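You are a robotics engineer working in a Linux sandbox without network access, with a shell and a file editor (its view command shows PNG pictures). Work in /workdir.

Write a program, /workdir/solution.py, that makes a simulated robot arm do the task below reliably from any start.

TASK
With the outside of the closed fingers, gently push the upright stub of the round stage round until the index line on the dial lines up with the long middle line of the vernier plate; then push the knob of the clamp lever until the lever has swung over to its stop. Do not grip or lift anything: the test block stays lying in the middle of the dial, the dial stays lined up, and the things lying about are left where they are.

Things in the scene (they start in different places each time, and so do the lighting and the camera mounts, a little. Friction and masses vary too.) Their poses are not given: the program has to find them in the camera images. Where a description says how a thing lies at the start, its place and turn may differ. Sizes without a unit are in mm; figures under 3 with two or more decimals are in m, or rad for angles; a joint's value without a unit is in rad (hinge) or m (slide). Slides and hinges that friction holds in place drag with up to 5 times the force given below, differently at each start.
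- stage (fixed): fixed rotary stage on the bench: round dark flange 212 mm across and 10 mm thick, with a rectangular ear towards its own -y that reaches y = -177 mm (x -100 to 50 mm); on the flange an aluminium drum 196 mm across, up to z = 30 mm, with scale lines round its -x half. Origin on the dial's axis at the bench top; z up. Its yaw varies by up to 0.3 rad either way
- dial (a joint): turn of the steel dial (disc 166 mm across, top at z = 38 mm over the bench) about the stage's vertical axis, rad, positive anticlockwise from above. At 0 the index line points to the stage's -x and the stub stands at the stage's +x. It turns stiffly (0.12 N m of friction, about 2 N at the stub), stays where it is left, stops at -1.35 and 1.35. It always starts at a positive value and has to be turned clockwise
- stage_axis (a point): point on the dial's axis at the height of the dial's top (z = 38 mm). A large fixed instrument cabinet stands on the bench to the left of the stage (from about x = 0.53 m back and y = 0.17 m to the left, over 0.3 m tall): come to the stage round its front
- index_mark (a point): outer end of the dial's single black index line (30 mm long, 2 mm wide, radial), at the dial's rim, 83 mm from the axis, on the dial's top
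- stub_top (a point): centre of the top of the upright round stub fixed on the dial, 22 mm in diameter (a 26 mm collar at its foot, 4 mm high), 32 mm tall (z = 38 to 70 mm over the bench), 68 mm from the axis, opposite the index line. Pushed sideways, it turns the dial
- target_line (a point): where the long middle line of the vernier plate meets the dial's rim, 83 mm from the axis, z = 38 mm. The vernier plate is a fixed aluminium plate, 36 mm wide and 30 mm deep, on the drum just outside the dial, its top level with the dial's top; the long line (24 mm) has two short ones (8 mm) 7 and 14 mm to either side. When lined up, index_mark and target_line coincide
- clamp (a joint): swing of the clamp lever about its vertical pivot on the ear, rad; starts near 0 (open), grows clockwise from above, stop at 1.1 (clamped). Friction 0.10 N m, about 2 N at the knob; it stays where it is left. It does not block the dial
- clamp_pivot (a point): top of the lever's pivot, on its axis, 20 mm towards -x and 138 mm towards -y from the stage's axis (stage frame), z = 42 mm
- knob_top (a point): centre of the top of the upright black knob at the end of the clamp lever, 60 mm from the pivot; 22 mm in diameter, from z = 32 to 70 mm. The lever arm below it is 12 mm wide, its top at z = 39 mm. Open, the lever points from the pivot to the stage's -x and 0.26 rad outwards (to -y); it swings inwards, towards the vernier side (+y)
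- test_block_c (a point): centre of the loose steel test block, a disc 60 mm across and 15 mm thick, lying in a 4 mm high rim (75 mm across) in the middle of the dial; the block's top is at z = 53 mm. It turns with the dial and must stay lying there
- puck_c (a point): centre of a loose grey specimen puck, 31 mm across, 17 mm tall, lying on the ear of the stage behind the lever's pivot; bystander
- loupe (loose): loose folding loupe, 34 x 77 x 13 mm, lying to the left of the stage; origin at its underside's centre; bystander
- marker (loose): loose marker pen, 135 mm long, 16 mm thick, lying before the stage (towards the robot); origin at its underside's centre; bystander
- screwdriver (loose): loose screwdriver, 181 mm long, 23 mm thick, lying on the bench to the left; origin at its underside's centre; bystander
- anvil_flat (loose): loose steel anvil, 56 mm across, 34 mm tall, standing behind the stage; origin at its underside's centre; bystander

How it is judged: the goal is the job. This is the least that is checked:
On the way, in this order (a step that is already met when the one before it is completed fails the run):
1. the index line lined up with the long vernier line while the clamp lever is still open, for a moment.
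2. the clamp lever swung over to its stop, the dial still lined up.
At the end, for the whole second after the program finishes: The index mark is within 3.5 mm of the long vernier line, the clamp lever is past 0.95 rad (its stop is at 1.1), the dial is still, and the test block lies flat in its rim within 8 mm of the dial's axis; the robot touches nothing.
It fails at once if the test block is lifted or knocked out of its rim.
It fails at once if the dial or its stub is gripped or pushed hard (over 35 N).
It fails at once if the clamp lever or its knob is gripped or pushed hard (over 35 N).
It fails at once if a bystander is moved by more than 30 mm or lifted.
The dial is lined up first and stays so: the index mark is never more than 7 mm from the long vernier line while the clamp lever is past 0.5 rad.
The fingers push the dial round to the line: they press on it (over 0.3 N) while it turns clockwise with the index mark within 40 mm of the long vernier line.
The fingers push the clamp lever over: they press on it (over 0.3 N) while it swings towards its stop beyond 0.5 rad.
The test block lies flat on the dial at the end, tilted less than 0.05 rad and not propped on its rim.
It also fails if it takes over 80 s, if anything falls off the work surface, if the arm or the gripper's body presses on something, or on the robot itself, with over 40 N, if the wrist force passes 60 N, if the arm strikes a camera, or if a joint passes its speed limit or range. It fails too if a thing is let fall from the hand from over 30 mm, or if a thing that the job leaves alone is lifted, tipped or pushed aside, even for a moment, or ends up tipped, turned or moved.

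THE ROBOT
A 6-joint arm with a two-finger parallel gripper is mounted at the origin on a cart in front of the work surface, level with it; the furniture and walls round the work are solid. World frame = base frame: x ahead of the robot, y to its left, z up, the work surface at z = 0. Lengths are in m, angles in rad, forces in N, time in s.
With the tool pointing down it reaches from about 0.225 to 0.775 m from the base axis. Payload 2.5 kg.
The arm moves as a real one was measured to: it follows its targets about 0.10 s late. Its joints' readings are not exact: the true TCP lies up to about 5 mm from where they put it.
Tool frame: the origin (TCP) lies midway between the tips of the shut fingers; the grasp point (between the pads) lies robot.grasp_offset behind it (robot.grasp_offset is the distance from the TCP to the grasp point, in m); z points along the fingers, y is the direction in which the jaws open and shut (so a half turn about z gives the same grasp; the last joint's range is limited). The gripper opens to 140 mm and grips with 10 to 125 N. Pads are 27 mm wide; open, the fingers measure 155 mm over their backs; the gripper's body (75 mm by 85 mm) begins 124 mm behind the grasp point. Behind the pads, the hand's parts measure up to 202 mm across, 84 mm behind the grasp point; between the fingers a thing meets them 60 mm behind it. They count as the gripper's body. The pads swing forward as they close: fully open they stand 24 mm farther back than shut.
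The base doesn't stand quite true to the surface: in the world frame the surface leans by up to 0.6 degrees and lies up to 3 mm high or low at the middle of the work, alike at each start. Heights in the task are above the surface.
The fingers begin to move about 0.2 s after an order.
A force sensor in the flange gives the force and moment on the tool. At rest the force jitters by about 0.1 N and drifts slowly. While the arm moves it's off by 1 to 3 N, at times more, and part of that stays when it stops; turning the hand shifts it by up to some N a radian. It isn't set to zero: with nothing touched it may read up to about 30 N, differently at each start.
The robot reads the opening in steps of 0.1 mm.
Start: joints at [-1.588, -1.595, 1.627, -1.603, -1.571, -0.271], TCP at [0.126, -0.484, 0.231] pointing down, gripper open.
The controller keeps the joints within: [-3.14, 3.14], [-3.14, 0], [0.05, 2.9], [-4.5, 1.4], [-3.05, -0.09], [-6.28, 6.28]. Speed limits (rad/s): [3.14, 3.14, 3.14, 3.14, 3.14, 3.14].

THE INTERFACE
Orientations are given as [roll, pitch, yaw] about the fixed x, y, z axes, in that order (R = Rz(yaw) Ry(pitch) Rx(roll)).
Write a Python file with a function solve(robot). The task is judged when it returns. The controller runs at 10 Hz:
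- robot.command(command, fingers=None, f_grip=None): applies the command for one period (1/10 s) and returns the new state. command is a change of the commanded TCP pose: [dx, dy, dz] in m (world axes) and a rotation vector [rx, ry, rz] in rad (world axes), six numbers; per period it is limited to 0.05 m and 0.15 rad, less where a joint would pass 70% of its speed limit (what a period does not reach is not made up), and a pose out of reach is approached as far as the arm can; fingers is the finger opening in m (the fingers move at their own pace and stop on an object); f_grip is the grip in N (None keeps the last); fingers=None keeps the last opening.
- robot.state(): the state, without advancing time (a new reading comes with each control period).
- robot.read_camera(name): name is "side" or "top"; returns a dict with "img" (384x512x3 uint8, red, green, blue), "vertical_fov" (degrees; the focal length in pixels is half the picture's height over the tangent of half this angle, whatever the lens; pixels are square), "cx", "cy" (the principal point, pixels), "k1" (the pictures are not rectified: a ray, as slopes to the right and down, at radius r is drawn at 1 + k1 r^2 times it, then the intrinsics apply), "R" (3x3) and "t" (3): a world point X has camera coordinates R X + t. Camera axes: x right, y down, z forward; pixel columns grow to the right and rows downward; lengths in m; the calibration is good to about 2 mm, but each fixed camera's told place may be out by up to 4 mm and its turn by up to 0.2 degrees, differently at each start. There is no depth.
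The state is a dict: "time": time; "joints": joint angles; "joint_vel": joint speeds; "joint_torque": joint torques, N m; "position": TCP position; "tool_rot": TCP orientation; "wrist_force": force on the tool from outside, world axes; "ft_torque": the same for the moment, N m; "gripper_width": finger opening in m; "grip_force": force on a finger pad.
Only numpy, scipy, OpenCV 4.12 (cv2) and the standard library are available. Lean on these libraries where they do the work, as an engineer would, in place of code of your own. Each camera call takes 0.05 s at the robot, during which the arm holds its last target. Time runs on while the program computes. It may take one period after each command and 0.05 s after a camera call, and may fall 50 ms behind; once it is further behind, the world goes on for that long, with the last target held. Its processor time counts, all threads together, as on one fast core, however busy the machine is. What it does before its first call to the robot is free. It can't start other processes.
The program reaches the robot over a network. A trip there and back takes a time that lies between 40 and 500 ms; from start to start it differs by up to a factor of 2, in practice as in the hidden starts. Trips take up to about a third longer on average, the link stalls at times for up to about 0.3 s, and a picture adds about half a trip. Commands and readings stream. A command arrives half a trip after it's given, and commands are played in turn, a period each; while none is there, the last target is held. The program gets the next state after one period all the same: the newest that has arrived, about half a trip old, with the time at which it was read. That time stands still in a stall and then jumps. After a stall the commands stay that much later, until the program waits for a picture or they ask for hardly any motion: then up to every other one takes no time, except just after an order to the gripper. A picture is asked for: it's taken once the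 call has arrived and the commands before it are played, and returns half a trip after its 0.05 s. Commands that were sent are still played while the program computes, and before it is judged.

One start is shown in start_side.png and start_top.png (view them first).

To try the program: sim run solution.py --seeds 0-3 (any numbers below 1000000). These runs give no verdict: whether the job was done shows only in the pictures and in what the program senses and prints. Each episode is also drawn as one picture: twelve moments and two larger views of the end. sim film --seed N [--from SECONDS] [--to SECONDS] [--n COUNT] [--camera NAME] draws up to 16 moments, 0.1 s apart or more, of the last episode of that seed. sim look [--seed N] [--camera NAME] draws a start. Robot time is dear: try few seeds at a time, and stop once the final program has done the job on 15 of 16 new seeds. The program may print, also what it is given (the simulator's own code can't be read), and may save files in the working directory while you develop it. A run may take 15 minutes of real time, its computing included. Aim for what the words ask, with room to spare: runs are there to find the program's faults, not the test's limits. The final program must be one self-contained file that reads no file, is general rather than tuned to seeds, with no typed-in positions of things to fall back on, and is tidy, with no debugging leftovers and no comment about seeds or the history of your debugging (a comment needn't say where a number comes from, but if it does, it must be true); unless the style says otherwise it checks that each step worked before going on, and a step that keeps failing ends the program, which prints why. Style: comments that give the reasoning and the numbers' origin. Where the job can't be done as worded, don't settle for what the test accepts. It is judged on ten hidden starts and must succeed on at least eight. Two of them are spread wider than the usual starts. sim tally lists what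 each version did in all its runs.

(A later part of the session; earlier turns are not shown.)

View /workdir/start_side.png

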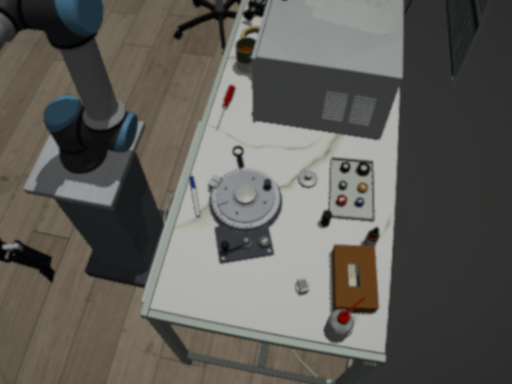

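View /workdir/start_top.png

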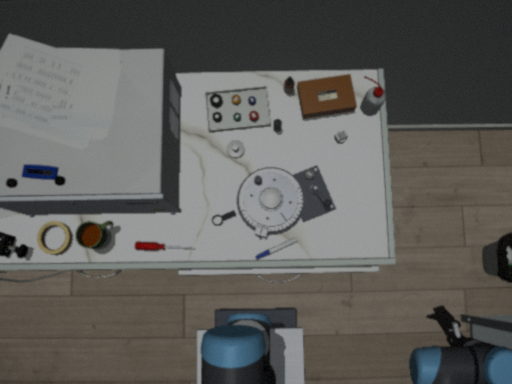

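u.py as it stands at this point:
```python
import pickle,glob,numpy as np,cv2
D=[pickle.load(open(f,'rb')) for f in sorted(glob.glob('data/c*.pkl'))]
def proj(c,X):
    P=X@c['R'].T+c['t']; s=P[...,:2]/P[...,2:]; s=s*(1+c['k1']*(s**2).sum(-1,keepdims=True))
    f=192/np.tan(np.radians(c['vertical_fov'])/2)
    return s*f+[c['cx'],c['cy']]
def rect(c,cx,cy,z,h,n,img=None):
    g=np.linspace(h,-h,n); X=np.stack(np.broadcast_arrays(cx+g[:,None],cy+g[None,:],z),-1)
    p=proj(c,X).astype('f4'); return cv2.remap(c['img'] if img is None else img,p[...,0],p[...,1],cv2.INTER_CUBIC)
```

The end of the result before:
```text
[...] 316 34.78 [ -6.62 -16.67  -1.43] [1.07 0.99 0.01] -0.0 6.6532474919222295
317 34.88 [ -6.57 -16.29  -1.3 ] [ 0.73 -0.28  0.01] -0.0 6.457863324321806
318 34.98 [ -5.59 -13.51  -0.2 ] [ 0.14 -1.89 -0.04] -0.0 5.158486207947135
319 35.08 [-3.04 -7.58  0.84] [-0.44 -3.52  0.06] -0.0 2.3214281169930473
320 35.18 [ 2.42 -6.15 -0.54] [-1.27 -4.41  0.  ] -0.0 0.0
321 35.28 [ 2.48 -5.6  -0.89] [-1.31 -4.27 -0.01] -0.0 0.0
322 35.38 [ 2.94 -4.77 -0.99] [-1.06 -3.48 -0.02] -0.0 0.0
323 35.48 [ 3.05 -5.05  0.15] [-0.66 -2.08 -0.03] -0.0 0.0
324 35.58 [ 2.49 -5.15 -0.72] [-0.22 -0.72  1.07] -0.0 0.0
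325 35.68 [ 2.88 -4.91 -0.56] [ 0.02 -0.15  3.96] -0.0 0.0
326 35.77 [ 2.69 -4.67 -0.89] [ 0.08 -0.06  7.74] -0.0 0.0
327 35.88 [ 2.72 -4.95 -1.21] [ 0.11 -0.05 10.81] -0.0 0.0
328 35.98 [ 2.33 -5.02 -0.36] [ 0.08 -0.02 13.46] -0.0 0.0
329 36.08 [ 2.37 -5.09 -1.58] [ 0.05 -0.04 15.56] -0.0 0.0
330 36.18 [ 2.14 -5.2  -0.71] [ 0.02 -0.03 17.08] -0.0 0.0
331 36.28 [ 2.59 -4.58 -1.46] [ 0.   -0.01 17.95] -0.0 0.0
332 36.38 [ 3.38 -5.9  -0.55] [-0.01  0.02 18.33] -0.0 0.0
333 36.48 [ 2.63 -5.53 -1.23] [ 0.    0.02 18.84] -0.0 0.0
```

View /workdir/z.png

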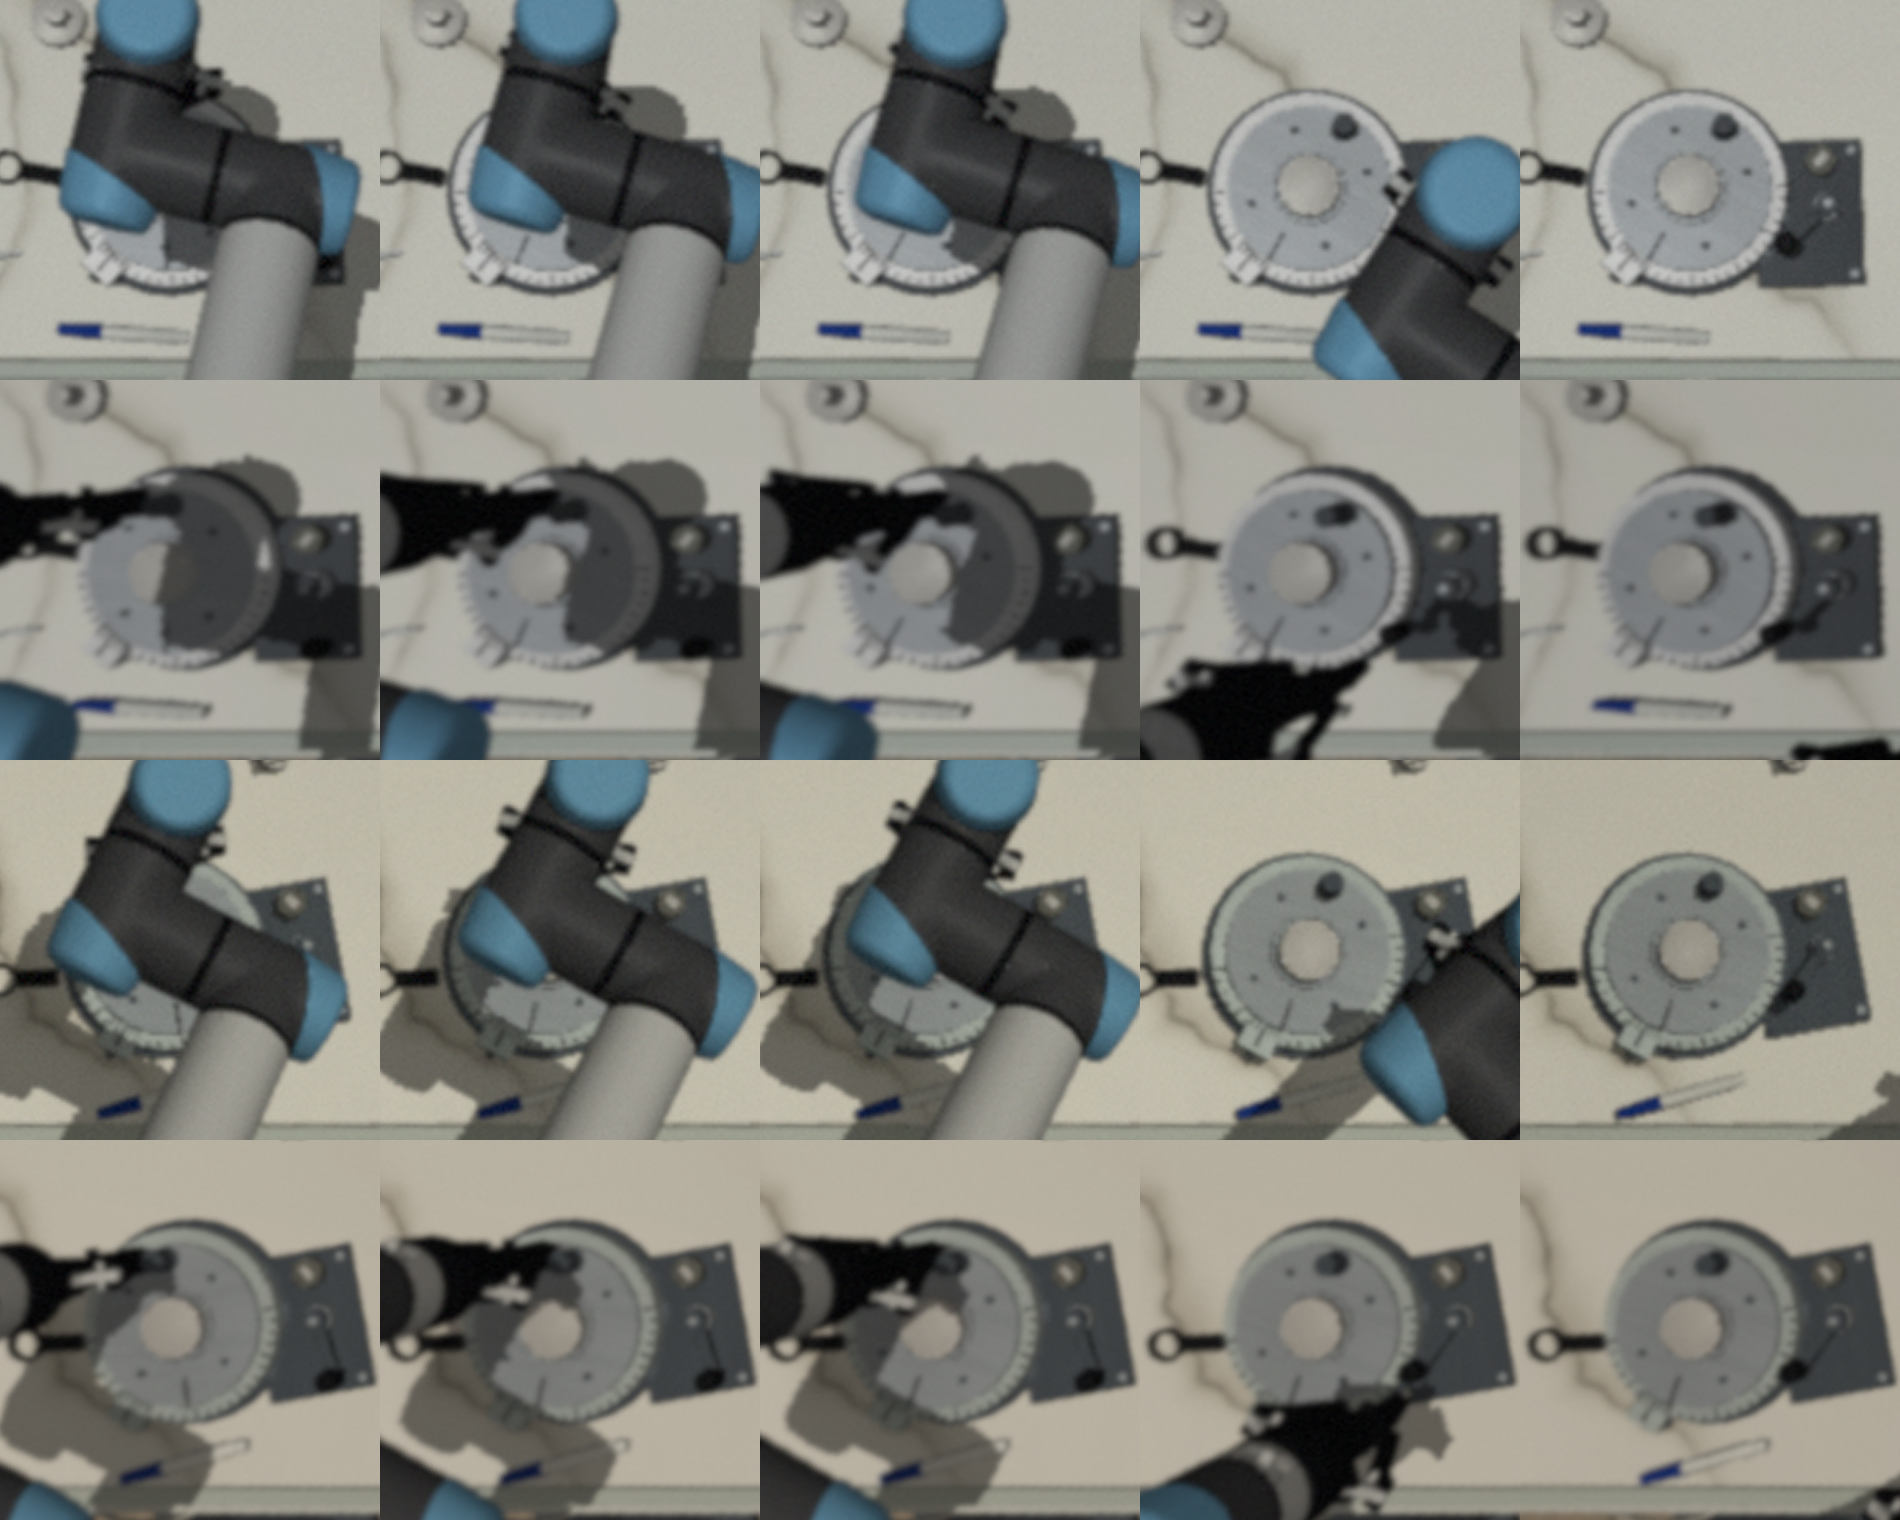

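```bash
cd /workdir; cat > solution.py <<'E'
"""Turn a rotary stage's dial to its vernier line, then swing its clamp lever to the stop.

Both are pushed with the flat back of one closed finger, which is kept square to the
post's circular path.  Cameras and arm each place things only to about 5 mm, more than the
3.5 mm allowed, so neither push ends at a computed position: the dial is pushed in
shrinking steps until the pictures show it lined up, the lever until its stop is felt.

A "bearing" is a direction in the world's xy plane; the dial's bearing is that of its stub.
"""
import cv2
import numpy as np
from scipy import ndimage, optimize

# Geometry from the task description (m, rad).
DIAL_Z, EAR_Z = 0.038, 0.010
DRUM_R, FLANGE_R = 0.098, 0.106
EAR_X0, EAR_X1, EAR_Y = -0.100, 0.050, -0.177
INDEX_R = 0.083
STUB_ARM, KNOB_ARM = 0.068, 0.060
POST_R = 0.011                  # stub and knob alike
PIVOT = np.array([-0.020, -0.138])
LEVER_OPEN = np.pi + 0.26       # bearing of the open lever in the stage's frame
LEVER_STOP = 1.1

# Measured in pictures and trial pushes.
HOLE_R = 0.060                  # the dial has four dark holes, at 45 degrees to the index line
FINGER_BACK = 0.007             # from the TCP to the back of a closed finger
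PAD_SHARE = 0.5                 # part of a push on one finger's back that grip_force shows

# Heights of the fingertips.  The arm (5 mm) and the bench (3 mm and its lean) may add up
# to about 10 mm of error either way.
PUSH_Z = 0.053                  # 15 mm over the dial, 17 mm under the posts' tops
HOVER_Z = 0.110                 # 40 mm over the posts' tops
PARK_Z = 0.200

PLACE_ERROR = 0.014             # allowance for the cameras' and the arm's errors together
RUN_UP = PLACE_ERROR + 0.004    # the fingers come down this far behind a post
PUSH_SPEED = 0.020              # m/s
FORCE_LIMIT = 22.0              # N: friction is at most about 9, and 35 spoils the job
AIM = 0.0005 / INDEX_R          # the dial is pushed until the lines are within 0.5 mm
LINED_UP = 0.0015 / INDEX_R     # and passed within 1.5 mm, under half of what is allowed
PERIOD = 0.1
CLOCKWISE, ANTICLOCKWISE = -1, 1


class Failed(Exception):
    """A step did not work; the message says why."""


def unit(angle):
    return np.stack([np.cos(angle), np.sin(angle)], -1)


def turned(points, angle):
    c, s = np.cos(angle), np.sin(angle)
    return np.asarray(points) @ np.array([[c, s], [-s, c]])


def grid(xs, ys):
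    return np.stack(np.meshgrid(xs, ys, indexing="ij"), -1)


# ---------------------------------------------------------------- seeing

class View:
    """A picture that is read at world points, between its pixels (about 3 mm each).

    It holds log brightness, so differences are contrasts whatever the lighting.
    """

    def __init__(self, robot, name, frames=1):
        shots = [robot.read_camera(name) for _ in range(frames)]
        self.camera = shots[0]
        grey = np.mean([shot["img"] for shot in shots], axis=(0, 3))
        self.spline = ndimage.spline_filter(np.log(grey + 5.0))     # 5 tames noise in black

    def at(self, xy, z=DIAL_Z):
        cam = self.camera
        p = xy @ cam["R"][:, :2].T + z * cam["R"][:, 2] + cam["t"]
        slope = p[..., :2] / p[..., 2:]
        slope = slope * (1 + cam["k1"] * (slope ** 2).sum(-1, keepdims=True))
        focal = self.spline.shape[0] / 2 / np.tan(np.radians(cam["vertical_fov"]) / 2)
        uv = slope * focal + [cam["cx"], cam["cy"]]
        values = ndimage.map_coordinates(self.spline, uv.reshape(-1, 2).T[::-1],
                                         prefilter=False, mode="mirror")
        return values.reshape(uv.shape[:-1])

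    def line_contrasts(self, axis, bearing, r0, r1):
        """How much darker 8 points of a radial line are than the metal 4 mm to either side."""
        bearing = np.asarray(bearing)[..., None]
        points = axis[..., None, :] + np.linspace(r0, r1, 8)[:, None] * unit(bearing)
        side = 0.004 * unit(bearing + np.pi / 2)
        return np.stack([self.at(points + side), self.at(points - side)], -1) \
            - self.at(points)[..., None]

    def index_contrasts(self, axis, dial):
        """The index line spans 53 to 83 mm; its blurred ends are left out."""
        return self.line_contrasts(axis, dial + np.pi, 0.056, 0.078)

    def hole_contrasts(self, axis, dial):
        """How much darker each of the 4 holes is than 8 points 6 mm round it."""
        bearings = np.asarray(dial)[..., None] + np.pi / 4 + np.arange(4) * np.pi / 2
        holes = axis[..., None, :] + HOLE_R * unit(bearings)
        ring = 0.006 * unit(np.arange(8) * np.pi / 4)
        return self.at(holes[..., None, :] + ring) - self.at(holes)[..., None]


def find_stage(view):
    """Rough axis and yaw: match the dark flange ring and ear over all the arm's reach ahead."""
    step, half = 0.004, 55      # the template holds the ear's far corner, 203 mm out
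    xs, ys = np.arange(0.1, 1.0, step), np.arange(-0.6, 0.6, step)
    plan = view.at(grid(xs, ys), 2 * EAR_Z).astype(np.float32)
    span = np.arange(-half, half + 1) * step
    best = (0.0, None, None)
    for yaw in np.arange(-0.7, 0.71, 0.05):
        x, y = np.moveaxis(turned(grid(span, span), -yaw), -1, 0)
        r = np.hypot(x, y)
        body = (r < FLANGE_R) | ((x > EAR_X0) & (x < EAR_X1) & (y > EAR_Y) & (y < 0))
        bright = ~body | (r < DRUM_R)
        mask = ndimage.binary_dilation(body, iterations=4)
        match = cv2.matchTemplate(plan, bright.astype(np.float32), cv2.TM_CCOEFF_NORMED,
                                  mask=mask.astype(np.float32))
        _, score, _, (j, i) = cv2.minMaxLoc(np.nan_to_num(match, posinf=0, neginf=0))
        if score > best[0]:
            best = (score, np.array([xs[i + half], ys[j + half]]), yaw)
    if best[0] < 0.4:           # the stage scores about 0.7 to 0.8
        raise Failed("the stage is not to be seen in the top picture")
    return best[1:]


def refine_pose(score, xy, angle, arm):
    """Maximise score(xy, angle); the unknowns are scaled to mm of travel at radius `arm`."""
    scale = 1000 * np.array([1, 1, arm])

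    def cost(scaled):
        q = scaled / scale
        return -score(q[:2], q[2])

    q = optimize.minimize(cost, np.append(xy, angle) * scale).x / scale
    return q[:2], q[2]


def fit_dial(view, rough_axis, yaw):
    """The axis and the dial's bearing, from the four holes and the index line."""
    def score(axis, dial):
        return (view.hole_contrasts(axis, dial).mean(-1).sum(-1)
                + 2 * view.index_contrasts(axis, dial).mean((-1, -2)))

    shifts = np.arange(-0.018, 0.0181, 0.003)   # the cameras may disagree by about this much
    axes = (rough_axis + grid(shifts, shifts)).reshape(-1, 1, 2)
    dials = yaw + np.arange(-0.1, 1.45, 0.04)   # the dial starts between 0 and its stop
    evidence = dial_evidence(view, axes, dials[None], TYPICAL_CONTRASTS)
    i, j = np.unravel_index(evidence.argmax(), evidence.shape)
    return refine_pose(score, axes[i, 0], dials[j], HOLE_R)


TYPICAL_CONTRASTS = (0.3, 0.15)     # of a hole and of the index line, as measured in pictures


def dial_evidence(view, axis, dial, contrasts):
    """About 1 for each hole and 2 for the index line seen where this pose puts them.

    A mark counts only as far as it is darker than all sides, which a shadow's edge is
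    not, and hardly beyond its known contrast, so black things cannot outvote the marks.
    """
    holes = np.sort(view.hole_contrasts(axis, dial), -1)[..., 1] / contrasts[0]
    line = view.index_contrasts(axis, dial).min(-1) / contrasts[1]
    return np.clip(holes, 0, 1.2).sum(-1) + 2 * np.clip(line, 0, 1.2).mean(-1)


def fit_yaw(view, axis, rough_yaw):
    """The stage's yaw from the ear's three edges; a free shift absorbs their shadows."""
    edges = [((EAR_X0 + 0.005, EAR_Y), (EAR_X1 - 0.005, EAR_Y), (0, -0.003)),
             ((EAR_X0, -0.070), (EAR_X0, EAR_Y + 0.007), (-0.003, 0)),
             ((EAR_X1, -0.105), (EAR_X1, EAR_Y + 0.007), (0.003, 0))]
    outside = np.vstack([np.linspace(a, b, 25) + out for a, b, out in edges])
    inside = np.vstack([np.linspace(a, b, 25) - out for a, b, out in edges])

    def score(xy, yaw):
        return (view.at(xy + turned(outside, yaw), EAR_Z)
                - view.at(xy + turned(inside, yaw), EAR_Z)).mean()

    return refine_pose(score, axis, rough_yaw, -EAR_Y)[1]


def find_plate(view, axis, yaw):
    """Rough lined-up bearing of the dial: the 36 mm plate is a bright gap in the flange's ring."""
    goals = yaw + np.arange(-1.4, 0.6, 0.01)
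    ring = axis + (DRUM_R + FLANGE_R) / 2 * unit(goals + np.pi)

    def brightness(offsets):
        along = offsets[:, None] * unit(goals + np.pi / 2)[:, None]
        return view.at(ring[:, None] + along).mean(-1)

    beside = np.array([0.022, 0.025, 0.028])
    gap = (brightness(np.linspace(-0.015, 0.015, 11))
           - np.maximum(brightness(beside), brightness(-beside)))
    return goals[gap.argmax()]


class Stage:
    """What the two cameras know of the stage.

    Each camera keeps its own idea of the axis, so that its calibration error drops out of
    the angles; the arm is sent to the mean of the two.
    """

    CAMERAS = ("top", "side")

    def __init__(self, robot):
        self.robot = robot
        views = self.look(frames=2)
        rough_axis, rough_yaw = find_stage(views[0])
        self.axes, dials = zip(*(fit_dial(view, rough_axis, rough_yaw) for view in views))
        if np.ptp(dials) > 0.04:
            raise Failed("the two cameras disagree about the dial's angle")
        self.contrasts = [(view.hole_contrasts(axis, dial).mean(),
                           view.index_contrasts(axis, dial).mean())
                          for view, axis, dial in zip(views, self.axes, dials)]
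        self.start = np.mean(dials)
        self.axis = np.mean(self.axes, axis=0)
        self.yaw = np.mean([fit_yaw(view, axis, rough_yaw) for view, axis in zip(views, self.axes)])
        self.pivot = self.axis + turned(PIVOT, self.yaw)
        self.goal = self.fit_vernier(views)

    def look(self, frames=1):
        return [View(self.robot, name, frames) for name in self.CAMERAS]

    def fit_vernier(self, views):
        """The dial's bearing when lined up, from the long line beyond the short ones' ends."""
        goals = find_plate(views[0], self.axes[0], self.yaw) + np.arange(-0.06, 0.06, 0.001)
        contrast = np.mean([view.line_contrasts(axis, goals + np.pi, 0.091, 0.104).mean((-1, -2))
                            for view, axis in zip(views, self.axes)], axis=0)
        if contrast.max() < 0.05:       # the line shows about 0.15
            raise Failed("the vernier plate's long line is not to be seen")
        return goals[contrast.argmax()]

    def read_dial(self, expected, views):
        """The dial's bearing, or None if the arm hides too much of it."""
        dials = expected + np.arange(-0.5, 0.5, 0.002)      # less than the holes' spacing
        evidence = sum(dial_evidence(view, axis, dials, contrasts)
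                       for view, axis, contrasts in zip(views, self.axes, self.contrasts))
        evidence = ndimage.gaussian_filter1d(evidence, 4)
        best = dials[evidence.argmax()]
        rival = evidence[abs(dials - best) > 0.1].max()
        return best if evidence.max() > rival + 2 else None     # by two holes' worth

    def read_lever(self, views):
        """The lever's swing, from its black knob; shadows make it good to only about 0.2 rad."""
        swings = np.arange(-0.2, 1.3, 0.01)
        disc = 0.006 * unit(np.arange(6) * np.pi / 3)
        knobs = turned(PIVOT + KNOB_ARM * unit(LEVER_OPEN - swings), self.yaw)[:, None] + disc
        brightness = sum(view.at(axis + knobs, z).mean(-1)
                         for view, axis in zip(views, self.axes) for z in (0.05, 0.06, 0.07))
        return swings[brightness.argmin()]


# ---------------------------------------------------------------- moving

class Arm:
    """The arm with its fingers shut and pointing down; a pose is (x, y, z, yaw)."""

    def __init__(self, robot):
        self.robot = robot
        self.state = robot.state()
        self.pose = np.append(self.state["position"], self.state["tool_rot"][2])

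    @property
    def push_force(self):
        """Force on the back of a finger; unlike the wrist's reading it does not drift."""
        return self.state["grip_force"] / PAD_SHARE

    @property
    def lag(self):
        """How far the last reading is behind the command: delay plus give under load."""
        return np.linalg.norm(self.pose[:2] - self.state["position"][:2])

    def step(self, pose):
        change = pose - self.pose
        self.pose = pose
        self.state = self.robot.command([*change[:3], 0, 0, change[3]], fingers=0.0, f_grip=30)

    def follow(self, poses):
        """Step through the poses; on too much force, go back the way it came and give up."""
        rest = self.state["wrist_force"]
        done = [self.pose]
        for pose in poses:
            self.step(pose)
            wrist = np.linalg.norm(self.state["wrist_force"] - rest)
            if max(wrist, self.push_force) > FORCE_LIMIT:
                for earlier in done[::-2][:8]:
                    self.step(earlier)
                raise Failed("the fingers met more resistance than friction explains")
            done.append(pose)

    def move(self, pose, speed, turn_rate=0.8):
        """A straight move that starts and ends softly; it peaks at 1.5 times its mean speed."""
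        change = pose - self.pose
        seconds = 1.5 * max(np.linalg.norm(change[:3]) / speed, abs(change[3]) / turn_rate)
        u = np.linspace(0, 1, int(seconds / PERIOD) + 3)[1:, None]
        self.follow(self.pose + change * u * u * (3 - 2 * u))

    def settle(self):
        """Hold until the delayed readings show the arm at rest."""
        for held in range(20):
            self.step(self.pose)
            if held >= 3 and np.abs(self.state["joint_vel"]).max() < 0.005:
                return

    def rise(self):
        if self.pose[2] < HOVER_Z:
            self.move(np.array([*self.pose[:2], HOVER_Z, self.pose[3]]), 0.15)

    def park(self, stage):
        """Stand 0.3 rad round the base to the right of the lever, out of both cameras' way."""
        self.rise()
        self.move(np.array([*turned(stage.pivot, -0.3), PARK_Z, stage.yaw]), 0.3)
        self.settle()


class Push:
    """The fingers behind a post that swings about `centre` at `radius`, pushing one way.

    `bearing` is where the post would be if the fingers just touched it and nothing erred.
    """

    def __init__(self, arm, centre, radius, sense, post):
        """Come down a run-up behind the post, which stands at bearing `post`."""
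        self.arm, self.centre, self.radius, self.sense = arm, centre, radius, sense
        self.bearing = post - sense * RUN_UP / radius
        # Either finger will do: take the one that keeps the hand's yaw nearest to zero.
        self.half_turns = np.pi * np.round((self.bearing + sense * 0.7) / np.pi)
        arm.move(self.pose(self.bearing, HOVER_Z), 0.35)
        arm.settle()
        if arm.state["gripper_width"] > 0.002:
            raise Failed("the fingers did not shut")
        if arm.lag > 0.002:
            raise Failed("the arm did not reach the place over the stage")
        arm.move(self.pose(self.bearing), 0.06)

    def pose(self, bearing, z=PUSH_Z):
        behind = (POST_R + FINGER_BACK) * unit(bearing - self.sense * np.pi / 2)
        return np.array([*(self.centre + self.radius * unit(bearing) + behind), z,
                         bearing - self.half_turns])

    def sweep(self, bearing, speed=PUSH_SPEED):
        steps = int(abs(bearing - self.bearing) * self.radius / (speed * PERIOD)) + 2
        path = np.linspace(self.bearing, bearing, steps + 1)[1:]
        self.bearing = bearing
        self.arm.follow(self.pose(b) for b in path)

    def creep_to_stop(self, limit):
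        """Push on until the force rises over the sliding friction; False if it never does.

        Fingers and arm yield about 1 mm to 5 N.  Keeping the command within 1.2 mm of the
        last reading therefore bounds the overshoot in force, however late that reading is.
        """
        arm = self.arm
        sliding = arm.push_force
        arm.settle()
        sliding = max(sliding, arm.push_force)
        give, rest = arm.lag, arm.state["wrist_force"]
        for _ in range(int(20 / PERIOD)):
            if arm.push_force > 1.15 * sliding + 2.5:
                return True
            # The wrist stands in should something other than the pad be touching.
            ahead = unit(self.bearing + self.sense * np.pi / 2)
            if (rest - arm.state["wrist_force"])[:2] @ ahead > 9:
                return True
            if self.sense * (self.bearing - limit) > 0:
                break
            if arm.lag < give + 0.0012:
                self.bearing += self.sense * 0.0003 / self.radius
            arm.step(self.pose(self.bearing))
        return False

    def leave(self):
        """Back off 8 mm before rising, so that the finger does not rub up the post."""
        self.sweep(self.bearing - self.sense * 0.008 / self.radius)
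        self.arm.rise()


# ---------------------------------------------------------------- the job

def see_dial(stage, expected, views):
    dial = stage.read_dial(expected, views)
    if dial is None:
        raise Failed("the dial's marks are not to be seen, though the arm is clear of it")
    return dial


def line_up_dial(arm, stage):
    """Push, look, and push again by most of what is left, so as not to go past the line."""
    dial = stage.start
    offset = None       # the fingers' bearing less the dial's while pushing, once it is seen
    for _ in range(4):
        if dial < stage.goal:
            # Gone past: push it well back and come again from the side where offset holds.
            push = Push(arm, stage.axis, STUB_ARM, ANTICLOCKWISE, dial + (offset or 0))
            push.sweep(stage.goal + 0.12 + (offset or 0))
            push.leave()
            arm.park(stage)
            dial = see_dial(stage, stage.goal, stage.look())

        push = Push(arm, stage.axis, STUB_ARM, CLOCKWISE, dial + (offset or 0))
        for _ in range(8):
            left = dial - stage.goal
            if offset is None:
                target = stage.goal + PLACE_ERROR / STUB_ARM
            else:
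                target = stage.goal + offset + (0.2 * left if left > 0.06 else 0)
            push.sweep(target, PUSH_SPEED if left > 0.06 else PUSH_SPEED / 4)
            arm.settle()
            dial = stage.read_dial(target, stage.look())
            if dial is None:
                break
            offset = target - dial
            if dial - stage.goal < AIM:
                break
        push.leave()

        # The verdict comes from pictures that the arm is out of.
        arm.park(stage)
        dial = see_dial(stage, target, stage.look(frames=2))
        offset = target - dial
        print(f"index line {1000 * INDEX_R * (dial - stage.goal):+.1f} mm from the vernier line")
        if abs(dial - stage.goal) < LINED_UP:
            return
        if abs(offset) * STUB_ARM > 1.5 * PLACE_ERROR:
            raise Failed("the dial did not follow the fingers")
    raise Failed("the dial could not be lined up")


def close_clamp(arm, stage):
    """Sweep the lever to just short of where its stop may be, then feel for the stop."""
    open_bearing = stage.yaw + LEVER_OPEN
    stop, doubt = open_bearing - LEVER_STOP, PLACE_ERROR / KNOB_ARM
    swing = 0.0
    for _ in range(2):
        push = Push(arm, stage.pivot, KNOB_ARM, CLOCKWISE, open_bearing - swing)
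        push.sweep(stop + doubt)
        stopped = push.creep_to_stop(stop - 1.5 * doubt)
        push.leave()
        arm.park(stage)

        views = stage.look()
        swing = stage.read_lever(views)
        error = see_dial(stage, stage.goal, views) - stage.goal
        print(f"lever seen at {swing:.2f} rad, its stop {'felt' if stopped else 'not felt'}; "
              f"index line {1000 * INDEX_R * error:+.1f} mm from the vernier line")
        if abs(error) > 1.5 * LINED_UP:
            raise Failed("the dial moved while the lever was pushed")
        if stopped and swing > LEVER_STOP - 0.25:
            return
        swing = max(0.0, swing - 0.25)      # start again safely behind the knob
    raise Failed("the lever could not be brought to its stop")


def solve(robot):
    arm = Arm(robot)
    try:
        stage = Stage(robot)
        line_up_dial(arm, stage)
        close_clamp(arm, stage)
        print("done: dial lined up, lever at its stop")
    except Failed as reason:
        print("gave up:", reason)
        arm.rise()
E
cat > t3.py <<'E'
from u import *
import solution as S, time
class Fake:
    def __init__(s,d): s.d={k:list(v) for k,v in d.items() if k in('top','side')}
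    def read_camera(s,n): return s.d[n].pop(0) if len(s.d[n])>1 else s.d[n][0]
for d in D:
    t=time.process_time(); st=S.Stage(Fake(d)); V=st.look()
    print(st.axis.round(4),'yaw %.3f start %.3f read %.3f goal %.3f lever %.2f'%(st.yaw,st.start,st.read_dial(st.start,V),st.goal,st.read_lever(V)),np.round(st.contrasts,2).ravel(),round(time.process_time()-t,1))
for nm,g in (('r300562',(-.03,-.23,-.43,-.52,-.52,-.52)),('r369703',(.15,-.05,-.23,-.33,-.33,-.33))):
    log,pics=pickle.load(open('data/%s.pkl'%nm,'rb'))
    P={n:[p for m,_,p in pics if m==n] for n in ('top','side')}
    st=S.Stage(Fake({n:P[n][:1] for n in P}))
    for k in range(1,7):
        st.robot=Fake({n:P[n][k:k+1] for n in P}); V=st.look(); A=g[k-1]+np.arange(-.5,.5,.002)
        E=[S.dial_evidence(v,a,A,c) for v,a,c in zip(V,st.axes,st.contrasts)]; T=sum(E)
        print(st.read_dial(g[k-1],V),[(round(A[e.argmax()],3),round(e.max(),1)) for e in E],'rival %.1f'%T[abs(A-A[T.argmax()])>.1].max(),'lever %.2f'%st.read_lever(V))
E
python t3.py
```

```text
[ 0.5437 -0.0711] yaw -0.132 start 0.617 read 0.617 goal -1.089 lever 0.07 [0.31 0.17 0.22 0.09] 2.0
[ 0.526  -0.1822] yaw 0.176 start 0.883 read 0.881 goal -0.513 lever 0.15 [0.31 0.21 0.21 0.14] 1.5
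[ 0.5646 -0.1214] yaw -0.058 start 0.677 read 0.677 goal -0.931 lever 0.17 [0.4  0.19 0.24 0.13] 1.6
[ 0.5247 -0.0194] yaw 0.024 start 0.521 read 0.521 goal -0.719 lever -0.05 [0.35 0.18 0.23 0.11] 1.6
[ 0.5107 -0.1795] yaw -0.147 start 0.457 read 0.457 goal -1.108 lever 0.09 [0.37 0.17 0.28 0.12] 1.6
[ 0.5567 -0.2018] yaw -0.218 start 0.737 read 0.737 goal -1.083 lever 0.13 [0.34 0.19 0.23 0.12] 1.6
[ 0.6275 -0.0669] yaw 0.406 start 0.938 read 0.938 goal -0.349 lever 0.08 [0.3  0.18 0.23 0.13] 1.5
[ 0.5765 -0.0446] yaw -0.361 start -0.149 read -0.149 goal -0.739 lever 0.02 [0.35 0.17 0.2  0.11] 1.6
-0.03199999999999956 [(np.float64(-0.032), np.float64(1.5)), (np.float64(-0.034), np.float64(3.7))] rival 0.8 lever -0.05
-0.23599999999999957 [(np.float64(-0.234), np.float64(3.0)), (np.float64(-0.242), np.float64(4.1))] rival 1.3 lever -0.12
-0.42599999999999955 [(np.float64(-0.426), np.float64(2.7)), (np.float64(-0.428), np.float64(4.4))] rival 1.1 lever -0.20
-0.5239999999999996 [(np.float64(-0.522), np.float64(2.2)), (np.float64(-0.528), np.float64(3.6))] rival 1.3 lever -0.20
-0.5239999999999996 [(np.float64(-0.522), np.float64(5.7)), (np.float64(-0.528), np.float64(5.6))] rival 0.2 lever 1.09
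-0.5239999999999996 [(np.float64(-0.524), np.float64(5.8)), (np.float64(-0.528), np.float64(5.6))] rival 0.1 lever 1.07
0.15000000000000044 [(np.float64(0.152), np.float64(2.9)), (np.float64(0.148), np.float64(5.0))] rival 0.5 lever 0.01
-0.04199999999999955 [(np.float64(-0.042), np.float64(2.2)), (np.float64(-0.04), np.float64(4.8))] rival 1.3 lever 0.04
-0.23199999999999957 [(np.float64(-0.234), np.float64(2.5)), (np.float64(-0.236), np.float64(3.8))] rival 1.1 lever 0.13
-0.3319999999999996 [(np.float64(-0.33), np.float64(3.4)), (np.float64(-0.33), np.float64(4.6))] rival 0.3 lever 0.08
-0.32799999999999957 [(np.float64(-0.328), np.float64(4.6)), (np.float64(-0.328), np.float64(4.6))] rival 0.1 lever 1.11
-0.32799999999999957 [(np.float64(-0.328), np.float64(5.4)), (np.float64(-0.33), np.float64(5.9))] rival 0.1 lever 1.10
```

```bash
cd /workdir; cat > dbg.py <<'E'

_rd=Stage.read_dial
def rd(s,e,v):
    r=_rd(s,e,v); print('   t %.1f exp %.3f'%(s.robot.state()['time'],e),'left mm',None if r is None else round((r-s.goal)*83,2),'off',None if r is None else round((e-r)*68,1),'F %.1f'%(2*s.robot.state()['grip_force'])); return r
Stage.read_dial=rd
_cs=Push.creep_to_stop
def cs(s,l):
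    f=s.arm.push_force;t=s.arm.state['time']; r=_cs(s,l); print('   creep',r,'F %.1f -> %.1f'%(f,s.arm.push_force),'beyond nominal stop mm %.1f'%((l+.35-s.bearing)*60),'%.1f s'%(s.arm.state['time']-t)); return r
Push.creep_to_stop=cs
_in=Stage.__init__
def init(s,r):
    _in(s,r); print('  ',s.axis.round(3),((s.axes[0]-s.axes[1])*1e3).round(1),'yaw %.2f start %.2f goal %.2f'%(s.yaw,s.start-s.yaw,s.goal-s.yaw))
Stage.__init__=init
E
cat solution.py dbg.py rec.py > dev.py; sim run dev.py --seeds 4-7
```

```text
seed 4: ran (41.32 s, 0.99 s of it while the program computed)
  peaks (forces smoothed over 0.04 s; joint_speed as a share of its limit): {'wrist_N': 18.63, 'joint_speed': 0.33}
  printed:
       [ 0.557 -0.202] [-4.8  4.1] yaw -0.22 start 0.96 goal -0.86
       t 15.5 exp -0.877 left mm 16.92 off 0.1 F 5.2
       t 17.0 exp -1.040 left mm 3.55 off -0.0 F 5.1
       t 18.4 exp -1.083 left mm 0.0 off -0.0 F 5.2
       t 22.6 exp -1.083 left mm 0.0 off -0.0 F 0.0
    index line +0.0 mm from the vernier line
       creep True F 8.2 -> 13.1 beyond nominal stop mm 4.9 6.8 s
       t 40.0 exp -1.083 left mm 0.0 off -0.0 F 0.0
    lever seen at 1.10 rad, its stop felt; index line +0.0 mm from the vernier line
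    done: dial lined up, lever at its stop
    r329576
seed 5: ran (39.48 s, 0.82 s of it while the program computed)
  peaks (forces smoothed over 0.04 s; joint_speed as a share of its limit): {'wrist_N': 14.42, 'joint_speed': 0.37}
  printed:
       [ 0.511 -0.18 ] [-0.4  1. ] yaw -0.15 start 0.60 goal -0.96
       t 14.3 exp -0.903 left mm 20.08 off -2.4 F 7.2
       t 15.9 exp -1.097 left mm 4.35 off -2.7 F 7.3
       t 17.6 exp -1.149 left mm -0.5 off -2.3 F 7.4
       t 21.8 exp -1.149 left mm -0.5 off -2.3 F 0.0
    index line -0.5 mm from the vernier line
       creep True F 6.7 -> 10.9 beyond nominal stop mm 2.5 5.9 s
       t 38.1 exp -1.109 left mm -0.5 off 0.4 F 0.0
    lever seen at 1.10 rad, its stop felt; index line -0.5 mm from the vernier line
    done: dial lined up, lever at its stop
    r331222
seed 6: ran (38.98 s, 0.99 s of it while the program computed)
  peaks (forces smoothed over 0.04 s; joint_speed as a share of its limit): {'wrist_N': 12.99, 'joint_speed': 0.31}
  printed:
       [ 0.627 -0.067] [-3.1 -2.7] yaw 0.41 start 0.53 goal -0.75
       t 14.1 exp -0.143 left mm 21.24 off -3.4 F 6.5
       t 15.8 exp -0.348 left mm 5.24 off -4.2 F 6.8
       t 16.9 exp -0.398 left mm 1.05 off -4.2 F 7.0
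       t 17.9 exp -0.411 left mm 0.0 off -4.2 F 7.0
       t 22.1 exp -0.411 left mm 0.17 off -4.4 F 0.0
    index line +0.2 mm from the vernier line
       creep True F 6.0 -> 10.3 beyond nominal stop mm 0.7 5.3 s
       t 37.6 exp -0.349 left mm 0.17 off -0.1 F 0.0
    lever seen at 1.04 rad, its stop felt; index line +0.2 mm from the vernier line
    done: dial lined up, lever at its stop
    r616500
seed 7: ran (33.67 s, 1.02 s of it while the program computed)
  peaks (forces smoothed over 0.04 s; joint_speed as a share of its limit): {'wrist_N': 8.74, 'joint_speed': 0.34}
  printed:
       [ 0.576 -0.045] [3.6 1.9] yaw -0.36 start 0.21 goal -0.38
       t 9.9 exp -0.533 left mm 22.07 off -4.1 F 3.7
       t 11.8 exp -0.745 left mm 4.08 off -3.8 F 3.8
       t 13.4 exp -0.795 left mm 0.0 off -3.8 F 3.8
       t 17.6 exp -0.795 left mm 0.0 off -3.8 F 0.0
    index line +0.0 mm from the vernier line
       creep True F 2.6 -> 6.7 beyond nominal stop mm -1.7 4.5 s
       t 32.3 exp -0.739 left mm 0.0 off -0.0 F 0.0
    lever seen at 1.07 rad, its stop felt; index line +0.0 mm from the vernier line
    done: dial lined up, lever at its stop
    r547138
seed 4 drawn, picture: /workdir/pics/film_14_4.png
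seed 5 drawn, picture: /workdir/pics/film_14_5.png
seed 6 drawn, picture: /workdir/pics/film_14_6.png
seed 7 drawn, picture: /workdir/pics/film_14_7.png
4 run
```

View /workdir/pics/film_14_6.png

```bash
cd /workdir; python - <<'E'
import pickle,numpy as np
for nm in ('r329576','r331222','r616500','r547138'):
    log,_=pickle.load(open('data/%s.pkl'%nm,'rb'))
    print(nm,' '.join('%.0f'%(2*s['grip_force']) for _,s in log)); print(max(s['gripper_width'] for _,s in log[40:]))
E
```

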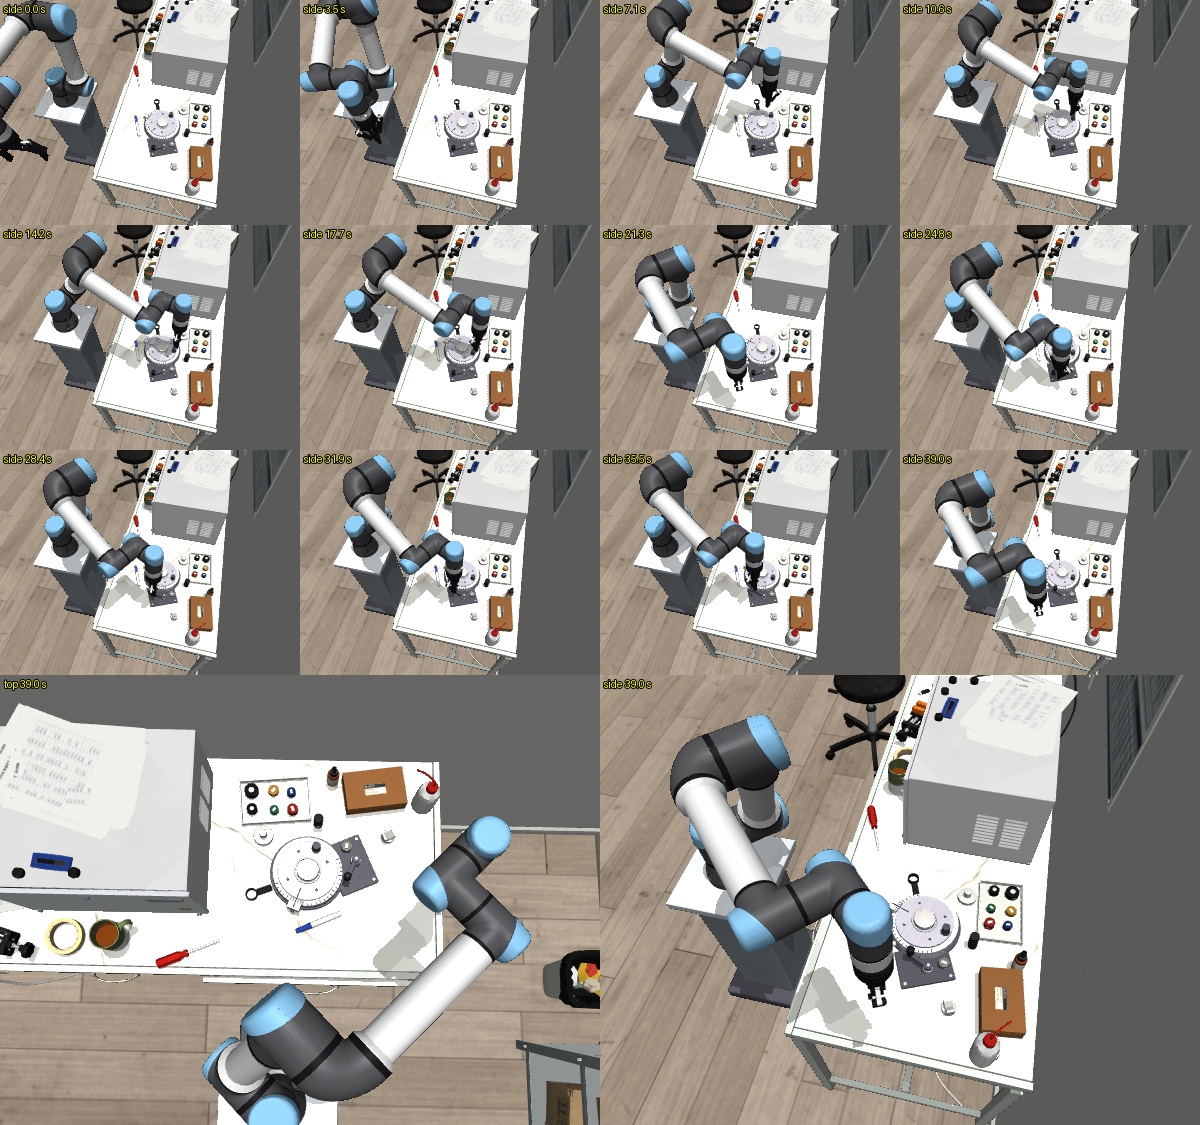

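```text
r329576 0 0 0 0 0 0 0 0 0 0 0 0 0 0 0 0 0 0 0 0 0 0 0 0 0 0 0 0 0 0 0 0 0 0 0 0 0 0 0 0 0 0 0 0 0 0 0 0 0 0 0 0 0 0 0 0 0 0 0 0 0 0 0 0 0 0 0 0 0 0 0 0 0 0 0 0 6 6 6 6 6 6 6 6 6 6 6 6 6 6 6 6 6 6 6 6 6 6 6 6 6 6 6 6 6 6 6 6 6 6 6 6 6 6 6 6 6 6 6 6 6 6 5 5 6 6 6 6 5 5 6 6 5 5 5 5 5 6 5 5 5 5 5 5 5 5 5 5 5 5 5 5 5 5 5 5 5 5 3 0 0 0 0 0 0 0 0 0 0 0 0 0 0 0 0 0 0 0 0 0 0 0 0 0 0 0 0 0 0 0 0 0 0 0 0 0 0 0 0 0 0 0 0 0 0 0 0 0 0 0 0 0 0 0 0 0 0 0 0 0 0 0 0 0 0 0 0 0 0 0 0 0 0 0 0 0 0 0 0 5 5 6 6 6 6 6 6 6 7 7 7 7 7 7 8 8 8 8 8 8 8 8 8 8 8 8 8 8 8 8 8 8 8 8 8 8 8 8 8 8 8 8 8 8 8 8 8 8 8 8 8 8 8 8 8 8 8 8 8 8 8 8 8 8 8 8 8 8 8 8 8 8 8 8 8 8 8 8 8 8 8 8 8 8 8 9 10 12 13 15 16 14 7 0 0 0 0 0 0 0 0 0 0 0 0 0 0 0 0 0 0 0 0 0 0 0 0 0 0 0 0 0
0.0
r331222 0 0 0 0 0 0 0 0 0 0 0 0 0 0 0 0 0 0 0 0 0 0 0 0 0 0 0 0 0 0 0 0 0 0 0 0 0 0 0 0 0 0 0 0 0 0 0 0 0 0 0 0 0 0 0 0 0 0 0 0 0 0 0 0 0 0 0 0 0 0 0 8 8 8 8 8 8 8 8 8 7 7 7 7 7 7 7 7 7 7 7 7 7 7 7 7 7 7 7 7 7 7 7 7 7 7 7 7 7 7 7 7 7 7 7 7 8 8 8 7 7 7 7 7 8 8 8 8 8 8 8 7 7 7 7 7 7 7 7 7 7 7 7 7 7 7 7 7 5 0 0 0 0 0 0 0 0 0 0 0 0 0 0 0 0 0 0 0 0 0 0 0 0 0 0 0 0 0 0 0 0 0 0 0 0 0 0 0 0 0 0 0 0 0 0 0 0 0 0 0 0 0 0 0 0 0 0 0 0 0 0 0 0 0 0 0 0 0 0 0 0 0 0 0 0 0 0 4 5 5 5 5 5 5 5 5 6 6 6 6 6 6 6 6 6 7 7 7 7 7 7 6 6 6 6 6 6 6 6 6 6 6 6 6 6 6 6 6 6 6 6 6 6 6 6 6 6 6 6 6 6 6 6 6 6 6 6 6 6 6 6 6 6 6 6 6 6 6 6 6 6 6 6 6 6 7 8 9 11 12 13 8 1 0 0 0 0 0 0 0 0 0 0 0 0 0 0 0 0 0 0 0 0 0 0 0 0 0 0 0 0 0
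0.0
r616500 0 0 0 0 0 0 0 0 0 0 0 0 0 0 0 0 0 0 0 0 0 0 0 0 0 0 0 0 0 0 0 0 0 0 0 0 0 0 0 0 0 0 0 0 0 0 0 0 0 0 0 0 0 0 0 0 0 0 0 0 0 0 0 0 0 0 0 0 0 0 0 0 0 0 0 0 0 8 8 8 8 8 7 7 7 7 7 7 7 7 7 7 7 7 7 7 7 7 7 7 7 7 7 7 7 7 7 7 7 7 7 7 7 7 7 7 7 7 7 7 7 7 7 7 7 7 7 7 7 7 7 7 7 7 7 7 7 7 7 7 7 7 7 7 7 7 7 7 7 7 4 0 0 0 0 0 0 0 0 0 0 0 0 0 0 0 0 0 0 0 0 0 0 0 0 0 0 0 0 0 0 0 0 0 0 0 0 0 0 0 0 0 0 0 0 0 0 0 0 0 0 0 0 0 0 0 0 0 0 0 0 0 0 0 0 0 0 0 0 0 0 0 0 0 0 0 0 0 0 0 0 0 2 4 5 5 5 5 5 5 5 5 6 6 6 6 6 6 6 6 6 6 6 6 6 6 6 6 6 6 6 6 6 6 6 6 6 6 6 6 6 6 6 6 6 6 6 6 6 5 5 5 5 5 5 5 5 5 5 5 5 5 5 5 5 5 5 5 5 5 5 7 8 9 10 12 12 7 1 0 0 0 0 0 0 0 0 0 0 0 0 0 0 0 0 0 0 0 0 0 0 0 0 0 0 0
0.0
r547138 0 0 0 0 0 0 0 0 0 0 0 0 0 0 0 0 0 0 0 0 0 0 0 0 0 0 0 0 0 0 0 0 0 0 0 0 0 0 0 0 0 0 0 0 0 0 0 0 0 0 0 0 0 0 0 0 0 0 0 0 0 0 0 0 3 3 3 3 4 4 4 4 4 4 4 4 4 4 4 4 4 4 4 4 4 4 4 4 4 4 4 4 4 4 4 4 4 4 4 4 4 4 4 4 4 4 0 0 0 0 0 0 0 0 0 0 0 0 0 0 0 0 0 0 0 0 0 0 0 0 0 0 0 0 0 0 0 0 0 0 0 0 0 0 0 0 0 0 0 0 0 0 0 0 0 0 0 0 0 0 0 0 0 0 0 0 0 0 0 0 0 0 0 0 0 0 0 0 0 0 0 0 0 0 3 3 3 3 3 3 3 3 3 3 3 3 3 3 3 3 3 3 3 3 3 3 3 3 3 3 2 2 2 2 2 2 2 2 2 2 2 2 2 2 2 2 2 2 2 2 2 2 2 2 2 2 2 2 2 2 2 2 2 2 2 2 2 2 2 2 2 4 5 7 8 6 0 0 0 0 0 0 0 0 0 0 0 0 0 0 0 0 0 0 0 0 0 0 0 0 0 0 0 0
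0.0
```

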